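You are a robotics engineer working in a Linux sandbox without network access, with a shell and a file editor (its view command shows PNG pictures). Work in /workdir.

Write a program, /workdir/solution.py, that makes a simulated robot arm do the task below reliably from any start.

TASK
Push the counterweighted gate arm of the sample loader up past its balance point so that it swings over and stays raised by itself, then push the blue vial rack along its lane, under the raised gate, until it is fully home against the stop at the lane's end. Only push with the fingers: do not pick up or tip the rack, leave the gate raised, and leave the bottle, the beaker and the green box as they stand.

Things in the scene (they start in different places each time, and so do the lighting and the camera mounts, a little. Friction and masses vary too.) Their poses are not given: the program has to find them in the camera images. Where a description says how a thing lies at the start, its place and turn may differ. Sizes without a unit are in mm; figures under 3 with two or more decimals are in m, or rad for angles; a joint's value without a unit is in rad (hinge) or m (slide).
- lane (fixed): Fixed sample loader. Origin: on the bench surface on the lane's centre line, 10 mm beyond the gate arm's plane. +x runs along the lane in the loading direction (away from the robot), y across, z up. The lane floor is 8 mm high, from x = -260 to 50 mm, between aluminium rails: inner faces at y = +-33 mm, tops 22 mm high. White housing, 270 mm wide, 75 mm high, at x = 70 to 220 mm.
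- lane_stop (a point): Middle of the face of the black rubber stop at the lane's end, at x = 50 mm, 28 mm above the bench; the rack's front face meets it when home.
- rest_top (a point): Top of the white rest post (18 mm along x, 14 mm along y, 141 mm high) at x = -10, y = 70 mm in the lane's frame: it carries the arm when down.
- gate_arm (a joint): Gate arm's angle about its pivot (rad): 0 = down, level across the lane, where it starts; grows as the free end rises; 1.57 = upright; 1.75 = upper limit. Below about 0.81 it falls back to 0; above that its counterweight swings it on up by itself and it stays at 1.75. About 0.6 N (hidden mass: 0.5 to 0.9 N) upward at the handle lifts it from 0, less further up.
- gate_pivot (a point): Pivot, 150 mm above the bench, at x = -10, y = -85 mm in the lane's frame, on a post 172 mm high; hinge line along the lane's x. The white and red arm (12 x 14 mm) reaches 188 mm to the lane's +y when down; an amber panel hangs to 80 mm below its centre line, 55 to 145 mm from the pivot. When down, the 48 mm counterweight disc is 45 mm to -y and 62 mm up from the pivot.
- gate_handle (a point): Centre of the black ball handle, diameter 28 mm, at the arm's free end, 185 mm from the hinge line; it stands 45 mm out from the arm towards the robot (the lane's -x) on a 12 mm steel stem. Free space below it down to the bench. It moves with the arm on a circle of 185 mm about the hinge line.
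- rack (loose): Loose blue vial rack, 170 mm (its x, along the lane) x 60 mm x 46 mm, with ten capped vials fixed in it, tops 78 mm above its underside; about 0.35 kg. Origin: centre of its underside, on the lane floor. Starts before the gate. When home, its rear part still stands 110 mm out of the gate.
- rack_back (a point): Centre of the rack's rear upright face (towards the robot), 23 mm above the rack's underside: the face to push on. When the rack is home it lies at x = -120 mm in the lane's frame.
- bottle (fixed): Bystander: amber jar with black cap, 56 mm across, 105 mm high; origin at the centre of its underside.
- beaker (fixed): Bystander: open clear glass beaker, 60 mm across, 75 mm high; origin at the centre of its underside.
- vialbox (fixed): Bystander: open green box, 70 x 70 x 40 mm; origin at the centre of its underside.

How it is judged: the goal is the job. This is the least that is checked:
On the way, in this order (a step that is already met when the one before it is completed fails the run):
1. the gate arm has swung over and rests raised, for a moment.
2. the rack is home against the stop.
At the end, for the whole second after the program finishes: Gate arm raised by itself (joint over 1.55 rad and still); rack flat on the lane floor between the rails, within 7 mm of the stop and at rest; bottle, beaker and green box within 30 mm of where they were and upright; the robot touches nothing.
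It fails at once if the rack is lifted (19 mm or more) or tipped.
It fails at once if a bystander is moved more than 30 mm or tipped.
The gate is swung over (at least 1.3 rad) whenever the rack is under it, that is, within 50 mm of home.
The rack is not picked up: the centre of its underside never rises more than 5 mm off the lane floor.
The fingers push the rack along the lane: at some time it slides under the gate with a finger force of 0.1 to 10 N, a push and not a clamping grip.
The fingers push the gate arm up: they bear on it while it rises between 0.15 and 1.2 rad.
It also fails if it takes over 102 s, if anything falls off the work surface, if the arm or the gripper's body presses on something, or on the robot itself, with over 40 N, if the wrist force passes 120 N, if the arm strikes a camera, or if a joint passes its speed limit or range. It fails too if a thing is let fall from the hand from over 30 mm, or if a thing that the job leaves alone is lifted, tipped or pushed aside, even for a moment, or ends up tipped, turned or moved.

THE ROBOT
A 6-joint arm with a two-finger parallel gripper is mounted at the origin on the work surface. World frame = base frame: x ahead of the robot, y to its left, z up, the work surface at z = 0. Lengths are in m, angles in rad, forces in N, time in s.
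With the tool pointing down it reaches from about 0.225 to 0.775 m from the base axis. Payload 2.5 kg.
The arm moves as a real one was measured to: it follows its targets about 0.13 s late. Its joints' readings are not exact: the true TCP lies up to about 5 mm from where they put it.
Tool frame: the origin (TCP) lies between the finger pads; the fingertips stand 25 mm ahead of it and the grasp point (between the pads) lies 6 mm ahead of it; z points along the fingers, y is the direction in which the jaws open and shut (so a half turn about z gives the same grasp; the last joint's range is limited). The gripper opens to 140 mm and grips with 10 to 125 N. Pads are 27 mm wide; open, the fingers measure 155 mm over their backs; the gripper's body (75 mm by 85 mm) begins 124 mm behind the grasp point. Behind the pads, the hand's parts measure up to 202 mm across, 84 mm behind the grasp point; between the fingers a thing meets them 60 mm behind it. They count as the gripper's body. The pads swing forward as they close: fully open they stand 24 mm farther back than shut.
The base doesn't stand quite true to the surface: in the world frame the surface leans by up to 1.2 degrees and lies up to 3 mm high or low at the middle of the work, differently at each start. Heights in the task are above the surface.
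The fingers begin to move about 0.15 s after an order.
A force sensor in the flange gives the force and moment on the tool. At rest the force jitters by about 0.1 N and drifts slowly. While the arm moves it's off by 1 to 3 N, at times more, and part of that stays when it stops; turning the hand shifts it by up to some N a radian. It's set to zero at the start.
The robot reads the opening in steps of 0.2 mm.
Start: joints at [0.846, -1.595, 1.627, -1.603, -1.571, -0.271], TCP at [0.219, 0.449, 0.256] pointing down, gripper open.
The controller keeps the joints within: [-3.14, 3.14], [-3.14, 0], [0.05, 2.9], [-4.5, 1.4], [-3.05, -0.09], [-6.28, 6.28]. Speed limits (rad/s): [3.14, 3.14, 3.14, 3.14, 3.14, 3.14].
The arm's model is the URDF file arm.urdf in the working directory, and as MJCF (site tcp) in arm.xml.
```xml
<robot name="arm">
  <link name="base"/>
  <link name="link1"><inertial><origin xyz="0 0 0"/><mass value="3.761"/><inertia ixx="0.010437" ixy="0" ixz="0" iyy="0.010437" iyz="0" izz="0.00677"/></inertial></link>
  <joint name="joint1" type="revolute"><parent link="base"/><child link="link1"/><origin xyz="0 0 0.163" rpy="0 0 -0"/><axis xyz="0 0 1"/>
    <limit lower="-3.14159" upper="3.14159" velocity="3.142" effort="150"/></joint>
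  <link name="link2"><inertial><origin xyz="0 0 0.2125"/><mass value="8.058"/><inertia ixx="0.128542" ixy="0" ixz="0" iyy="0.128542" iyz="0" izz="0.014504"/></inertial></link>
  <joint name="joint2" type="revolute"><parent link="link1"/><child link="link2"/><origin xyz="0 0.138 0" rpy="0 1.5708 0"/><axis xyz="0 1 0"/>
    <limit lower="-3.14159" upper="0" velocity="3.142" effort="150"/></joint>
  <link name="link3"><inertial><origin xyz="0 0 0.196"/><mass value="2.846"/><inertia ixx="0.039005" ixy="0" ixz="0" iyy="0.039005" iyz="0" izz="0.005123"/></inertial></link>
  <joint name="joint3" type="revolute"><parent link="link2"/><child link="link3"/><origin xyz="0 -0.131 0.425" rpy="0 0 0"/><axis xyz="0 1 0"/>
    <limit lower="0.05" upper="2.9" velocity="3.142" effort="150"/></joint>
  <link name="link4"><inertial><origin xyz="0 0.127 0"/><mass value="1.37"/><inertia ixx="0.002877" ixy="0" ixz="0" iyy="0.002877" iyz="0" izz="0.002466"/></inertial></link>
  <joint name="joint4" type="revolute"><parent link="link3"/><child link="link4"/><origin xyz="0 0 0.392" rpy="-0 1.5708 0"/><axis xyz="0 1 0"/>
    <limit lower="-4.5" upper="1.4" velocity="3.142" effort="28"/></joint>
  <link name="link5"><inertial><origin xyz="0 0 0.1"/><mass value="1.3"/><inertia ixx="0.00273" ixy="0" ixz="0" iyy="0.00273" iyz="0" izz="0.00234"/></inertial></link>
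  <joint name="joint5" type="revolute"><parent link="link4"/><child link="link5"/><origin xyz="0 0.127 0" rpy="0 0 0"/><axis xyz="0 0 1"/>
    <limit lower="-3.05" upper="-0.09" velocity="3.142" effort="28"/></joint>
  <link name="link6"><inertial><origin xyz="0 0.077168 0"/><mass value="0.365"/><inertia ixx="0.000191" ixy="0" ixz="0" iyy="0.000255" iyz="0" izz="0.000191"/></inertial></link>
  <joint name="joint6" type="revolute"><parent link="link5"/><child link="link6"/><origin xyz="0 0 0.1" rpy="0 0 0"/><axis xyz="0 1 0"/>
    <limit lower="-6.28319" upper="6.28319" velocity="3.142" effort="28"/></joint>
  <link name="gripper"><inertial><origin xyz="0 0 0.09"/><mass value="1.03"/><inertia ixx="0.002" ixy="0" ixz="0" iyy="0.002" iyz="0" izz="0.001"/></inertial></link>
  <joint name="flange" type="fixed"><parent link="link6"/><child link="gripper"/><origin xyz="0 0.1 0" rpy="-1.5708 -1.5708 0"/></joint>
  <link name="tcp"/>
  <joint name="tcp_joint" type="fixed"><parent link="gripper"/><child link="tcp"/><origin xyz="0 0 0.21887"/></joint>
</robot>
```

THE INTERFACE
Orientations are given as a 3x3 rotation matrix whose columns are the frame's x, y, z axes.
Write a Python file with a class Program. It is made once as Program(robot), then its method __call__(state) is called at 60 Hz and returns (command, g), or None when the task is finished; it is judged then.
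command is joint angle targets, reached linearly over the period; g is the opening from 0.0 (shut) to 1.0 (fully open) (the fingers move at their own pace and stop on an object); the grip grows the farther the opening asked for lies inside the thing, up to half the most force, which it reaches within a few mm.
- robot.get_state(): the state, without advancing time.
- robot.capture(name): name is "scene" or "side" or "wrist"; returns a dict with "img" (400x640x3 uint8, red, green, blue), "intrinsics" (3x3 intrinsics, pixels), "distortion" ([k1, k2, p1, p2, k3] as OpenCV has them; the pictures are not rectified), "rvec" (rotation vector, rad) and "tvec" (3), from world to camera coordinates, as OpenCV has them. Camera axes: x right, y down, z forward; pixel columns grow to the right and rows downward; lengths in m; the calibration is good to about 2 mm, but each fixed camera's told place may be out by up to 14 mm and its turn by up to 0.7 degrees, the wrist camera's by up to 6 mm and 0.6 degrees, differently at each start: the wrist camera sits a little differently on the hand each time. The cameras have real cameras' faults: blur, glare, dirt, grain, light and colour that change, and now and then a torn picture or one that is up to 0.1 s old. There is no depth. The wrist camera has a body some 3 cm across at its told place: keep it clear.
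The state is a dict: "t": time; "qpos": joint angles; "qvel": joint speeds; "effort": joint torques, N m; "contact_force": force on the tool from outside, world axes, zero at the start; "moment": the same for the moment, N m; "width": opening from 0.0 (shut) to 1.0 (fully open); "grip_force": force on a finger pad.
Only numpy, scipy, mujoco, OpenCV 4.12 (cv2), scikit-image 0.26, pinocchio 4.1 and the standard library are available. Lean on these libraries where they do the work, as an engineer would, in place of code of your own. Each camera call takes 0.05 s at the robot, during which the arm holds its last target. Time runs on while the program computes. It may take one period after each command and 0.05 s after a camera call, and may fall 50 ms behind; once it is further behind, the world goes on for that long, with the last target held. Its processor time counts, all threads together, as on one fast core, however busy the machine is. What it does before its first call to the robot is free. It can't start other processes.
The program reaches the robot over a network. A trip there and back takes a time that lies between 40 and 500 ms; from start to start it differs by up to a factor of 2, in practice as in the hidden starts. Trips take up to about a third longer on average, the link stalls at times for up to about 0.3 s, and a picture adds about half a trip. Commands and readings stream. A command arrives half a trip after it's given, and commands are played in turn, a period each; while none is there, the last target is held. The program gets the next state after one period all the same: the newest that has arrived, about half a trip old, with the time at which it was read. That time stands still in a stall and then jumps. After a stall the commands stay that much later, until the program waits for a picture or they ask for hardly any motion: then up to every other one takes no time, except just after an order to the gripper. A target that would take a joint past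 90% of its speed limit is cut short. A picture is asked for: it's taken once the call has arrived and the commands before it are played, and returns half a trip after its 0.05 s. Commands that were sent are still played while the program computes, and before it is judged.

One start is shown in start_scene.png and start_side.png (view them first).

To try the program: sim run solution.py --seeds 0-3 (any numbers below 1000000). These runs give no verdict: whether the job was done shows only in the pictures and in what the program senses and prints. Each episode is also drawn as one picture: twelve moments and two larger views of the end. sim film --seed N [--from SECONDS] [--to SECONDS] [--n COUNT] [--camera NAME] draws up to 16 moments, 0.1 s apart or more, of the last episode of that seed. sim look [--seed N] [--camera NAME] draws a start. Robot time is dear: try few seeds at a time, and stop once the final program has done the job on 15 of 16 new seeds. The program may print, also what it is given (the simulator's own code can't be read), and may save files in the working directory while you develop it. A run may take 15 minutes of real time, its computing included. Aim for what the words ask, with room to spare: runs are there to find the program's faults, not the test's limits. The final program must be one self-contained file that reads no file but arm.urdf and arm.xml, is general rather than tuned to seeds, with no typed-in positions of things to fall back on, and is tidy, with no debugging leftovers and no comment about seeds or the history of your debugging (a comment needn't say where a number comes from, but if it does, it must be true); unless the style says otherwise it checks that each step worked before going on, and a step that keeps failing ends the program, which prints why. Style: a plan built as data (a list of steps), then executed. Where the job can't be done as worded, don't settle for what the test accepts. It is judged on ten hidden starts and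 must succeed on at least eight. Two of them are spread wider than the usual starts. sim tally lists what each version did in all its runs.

View /workdir/start_scene.png

View /workdir/start_side.png

```bash
cd /workdir; ls -la; cat arm.xml; sim --help; sim run --help; sim look --help; sim film --help; nproc
```

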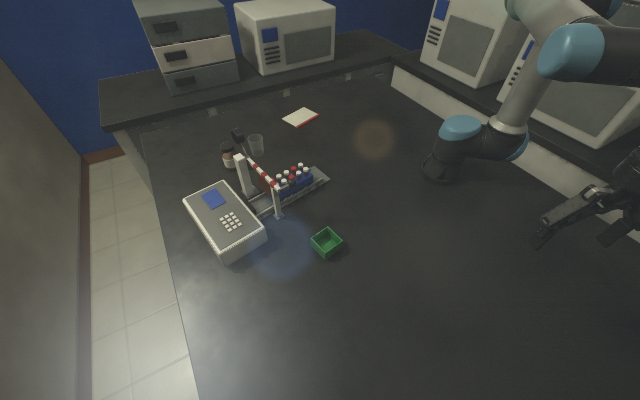

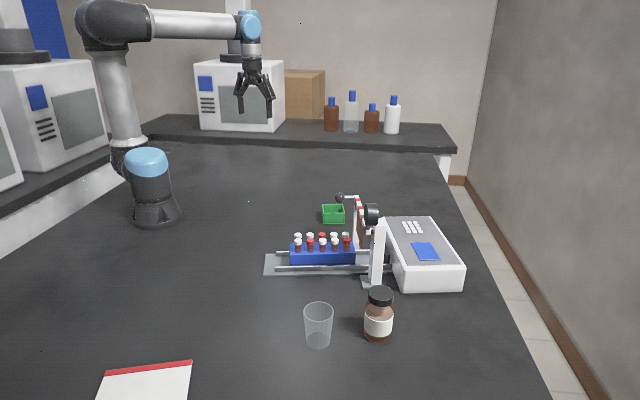

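```text
total 704
drwxr-xr-x  3 agent agent   4096 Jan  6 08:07 .
drwxr-xr-x 23 root  root    4096 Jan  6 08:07 ..
-rw-r--r--  1 agent agent   2854 Jan  1  1970 arm.urdf
-rw-r--r--  1 agent agent   1910 Jan  1  1970 arm.xml
drwxr-xr-x  2 agent agent   4096 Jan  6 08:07 pics
-rw-r--r--  1 agent agent 317335 Jan  1  1970 start_scene.png
-rw-r--r--  1 agent agent 378272 Jan  1  1970 start_side.png
<mujoco model="arm">
  <compiler angle="radian" eulerseq="XYZ"/>
  <worldbody>
    <body name="link1" pos="0 0 0.163" euler="0 0 -0">
      <joint name="joint1" axis="0 0 1" range="-3.14159 3.14159" armature="2.92"/>
      <inertial pos="0 0 0" mass="3.761" fullinertia="0.010437 0.010437 0.00677 0 0 0"/>
      <body name="link2" pos="0 0.138 0" euler="0 1.5708 0">
        <joint name="joint2" axis="0 1 0" range="-3.14159 0" armature="2.93"/>
        <inertial pos="0 0 0.2125" mass="8.058" fullinertia="0.128542 0.128542 0.014504 0 0 0"/>
        <body name="link3" pos="0 -0.131 0.425" euler="0 0 0">
          <joint name="joint3" axis="0 1 0" range="0.05 2.9" armature="2.59"/>
          <inertial pos="0 0 0.196" mass="2.846" fullinertia="0.039005 0.039005 0.005123 0 0 0"/>
          <body name="link4" pos="0 0 0.392" euler="-0 1.5708 0">
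            <joint name="joint4" axis="0 1 0" range="-4.5 1.4" armature="0.304"/>
            <inertial pos="0 0.127 0" mass="1.37" fullinertia="0.002877 0.002877 0.002466 0 0 0"/>
            <body name="link5" pos="0 0.127 0" euler="0 0 0">
              <joint name="joint5" axis="0 0 1" range="-3.05 -0.09" armature="0.299"/>
              <inertial pos="0 0 0.1" mass="1.3" fullinertia="0.00273 0.00273 0.00234 0 0 0"/>
              <body name="link6" pos="0 0 0.1" euler="0 0 0">
                <joint name="joint6" axis="0 1 0" range="-6.28319 6.28319" armature="0.292"/>
                <inertial pos="0 0.077168 0" mass="0.365" fullinertia="0.000191 0.000255 0.000191 0 0 0"/>
                <body name="gripper" pos="0 0.1 0" euler="-1.5708 -1.5708 0">
                  <inertial pos="0 0 0.090" mass="1.03" diaginertia="0.002 0.002 0.001"/>
                  <site name="tcp" pos="0 0 0.21887"/>
                </body>
              </body>
            </body>
          </body>
        </body>
      </body>
    </body>
  </worldbody>
</mujoco>usage: sim [-h] {run,look,film,tally} ...

positional arguments:
  {run,look,film,tally}

options:
  -h, --help            show this help message and exit
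usage: sim run [-h] [--seeds SEEDS] [--film] program

positional arguments:
  program

options:
  -h, --help     show this help message and exit
  --seeds SEEDS
  --film
usage: sim look [-h] [--seed SEED] [--camera CAMERA]

options:
  -h, --help       show this help message and exit
  --seed SEED
  --camera CAMERA
usage: sim film [-h] [--seed SEED] [--from START] [--to STOP] [--n N]
                [--camera CAMERA]

options:
  -h, --help       show this help message and exit
  --seed SEED
  --from START
  --to STOP
  --n N
  --camera CAMERA
4
```

```bash
cd /workdir; for s in 0 1 2 3 4 5; do sim look --seed $s; done; sim look --seed 0 --camera wrist; ls pics; sim tally; python -c "import matplotlib; print(matplotlib.__version__)"
```

```text
picture: /workdir/pics/look_1.png
picture: /workdir/pics/look_2.png
picture: /workdir/pics/look_3.png
picture: /workdir/pics/look_4.png
picture: /workdir/pics/look_5.png
picture: /workdir/pics/look_6.png
picture: /workdir/pics/look_7.png
look_1.png
look_2.png
look_3.png
look_4.png
look_5.png
look_6.png
look_7.png
no runs yet
Traceback (most recent call last):
  File "<string>", line 1, in <module>
    import matplotlib; print(matplotlib.__version__)
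    ^^^^^^^^^^^^^^^^^
ModuleNotFoundError: No module named 'matplotlib'
```

```bash
cd /workdir; python -c "
import cv2,numpy as np
ims=[cv2.imread(f'pics/look_{i}.png') for i in range(1,8)]
print([i.shape for i in ims])
cv2.imwrite('m.png',np.vstack(ims[:3]));cv2.imwrite('m2.png',np.vstack(ims[3:6]))
"
```

View /workdir/m.png

View /workdir/m2.png

View /workdir/pics/look_7.png

```text
[(400, 640, 3), (400, 640, 3), (400, 640, 3), (400, 640, 3), (400, 640, 3), (400, 640, 3), (400, 640, 3)]
```

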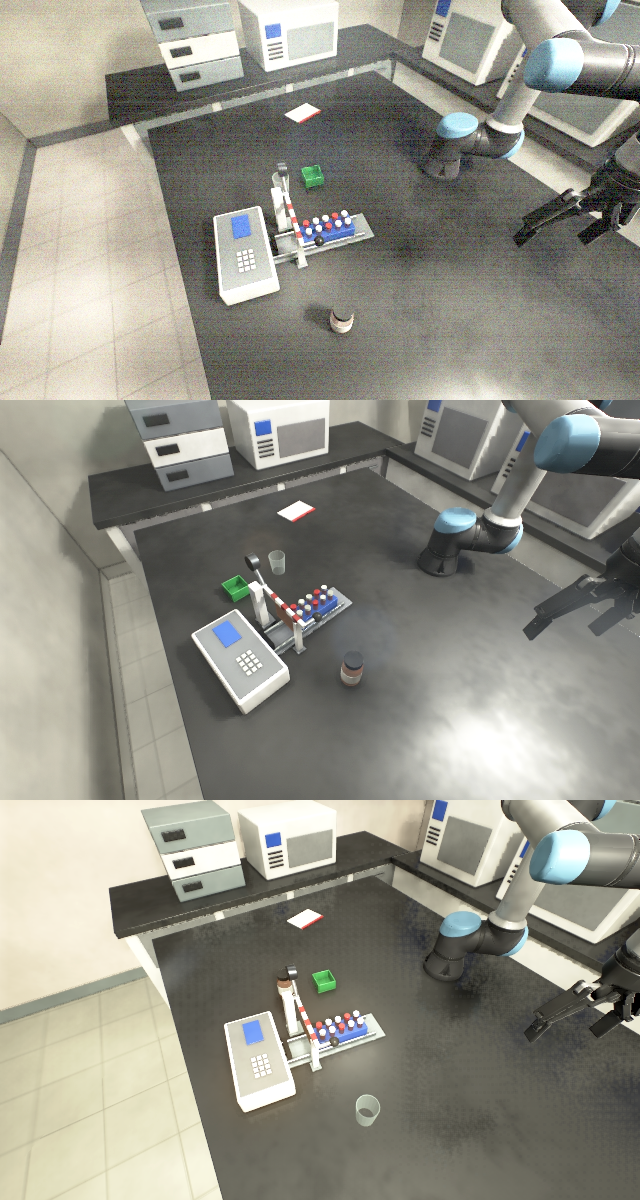

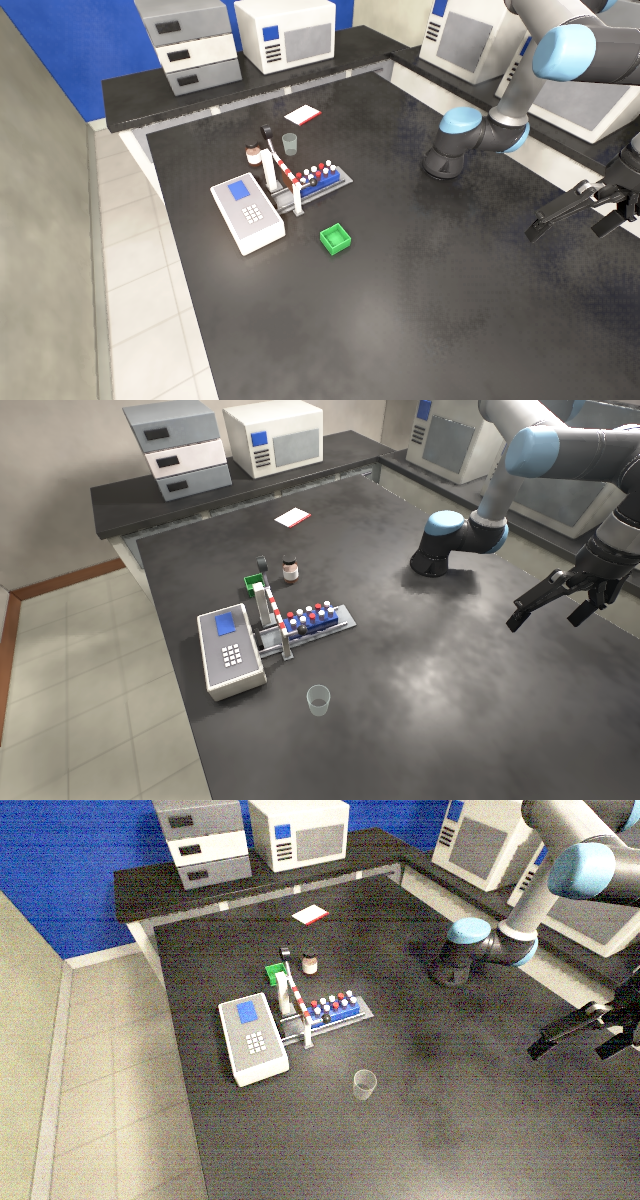

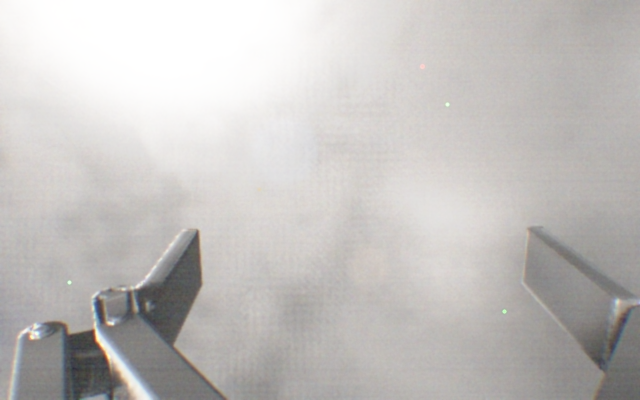

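```bash
cd /workdir; mkdir -p data; cat > probe.py <<'E'
import numpy as np, pickle, mujoco, cv2
np.set_printoptions(precision=4,suppress=True)
class Program:
    def __init__(s,robot):
        s.r=robot
        m=mujoco.MjModel.from_xml_path('arm.xml');d=mujoco.MjData(m)
        st=robot.get_state();print(st)
        d.qpos[:]=st['qpos'];mujoco.mj_kinematics(m,d)
        Rt=d.site_xmat[0].reshape(3,3);pt=d.site_xpos[0]
        print(Rt,pt)
        for n in ['scene','side','wrist']:
            c=robot.capture(n);R=cv2.Rodrigues(np.array(c['rvec']))[0];p=-R.T@np.array(c['tvec'])
            print(n,c.keys(),c['intrinsics'],c['distortion'],R.T,p,robot.get_state()['t'])
        print(Rt.T@R.T,Rt.T@(p-pt))
    def __call__(s,st): return None
E
sim run probe.py --seeds 0
```

```text
seed 0: ran (2.9 s)
  peaks (forces smoothed over 0.04 s; joint_speed as a share of its limit): {'wrist_N': 0.02, 'joint_speed': 0.0}
  printed:
    {'t': 0.0, 'qpos': array([ 0.8457, -1.5945,  1.6272, -1.6035, -1.5708, -0.2713]), 'qvel': array([ 0.0007, -0.0004, -0.0016, -0.0007, -0.0014, -0.0001]), 'effort': array([ -0.048 , -23.1052, -23.6719,  -2.6189,  -0.0167,   0.002 ]), 'contact_force': array([0., 0., 0.]), 'moment': array([-0.    , -0.0005,  0.0003]), 'grip_force': 0.0, 'width': 0.9995571428571428}
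    [[ 0.4384  0.8988  0.    ]
     [ 0.8988 -0.4384 -0.    ]
     [-0.      0.     -1.    ]] [0.2192 0.4494 0.2562]
    scene dict_keys(['img', 'intrinsics', 'distortion', 'rvec', 'tvec']) [[276.7778   0.     319.5   ]
     [  0.     276.7778 199.5   ]
     [  0.       0.       1.    ]] [0.0016 0.     0.     0.     0.    ] [[-0.8737  0.3612 -0.3258]
     [ 0.4861  0.6747 -0.5554]
     [ 0.0192 -0.6437 -0.7651]] [0.8189 0.4794 0.7784] 0.3583
    side dict_keys(['img', 'intrinsics', 'distortion', 'rvec', 'tvec']) [[384.85   0.   319.5 ]
     [  0.   384.85 199.5 ]
     [  0.     0.     1.  ]] [-0.  0.  0.  0.  0.] [[ 0.9938  0.0475 -0.1009]
     [ 0.1114 -0.3848  0.9162]
     [ 0.0047 -0.9218 -0.3877]] [ 0.6673 -1.0645  0.5554] 0.9083
    wrist dict_keys(['img', 'intrinsics', 'distortion', 'rvec', 'tvec']) [[490.5    0.   316.42]
     [  0.   490.5  177.2 ]
     [  0.     0.     1.  ]] [-0.  0.  0.  0.  0.] [[ 0.8991 -0.4243 -0.1072]
     [-0.4377 -0.872  -0.2191]
     [-0.0005  0.2439 -0.9698]] [0.239  0.5306 0.4549] 1.4167
    [[ 0.0008 -0.9698 -0.2439]
     [ 1.      0.0009 -0.0003]
     [ 0.0005 -0.2439  0.9698]] [ 0.0817 -0.0178 -0.1987]
1 run
```

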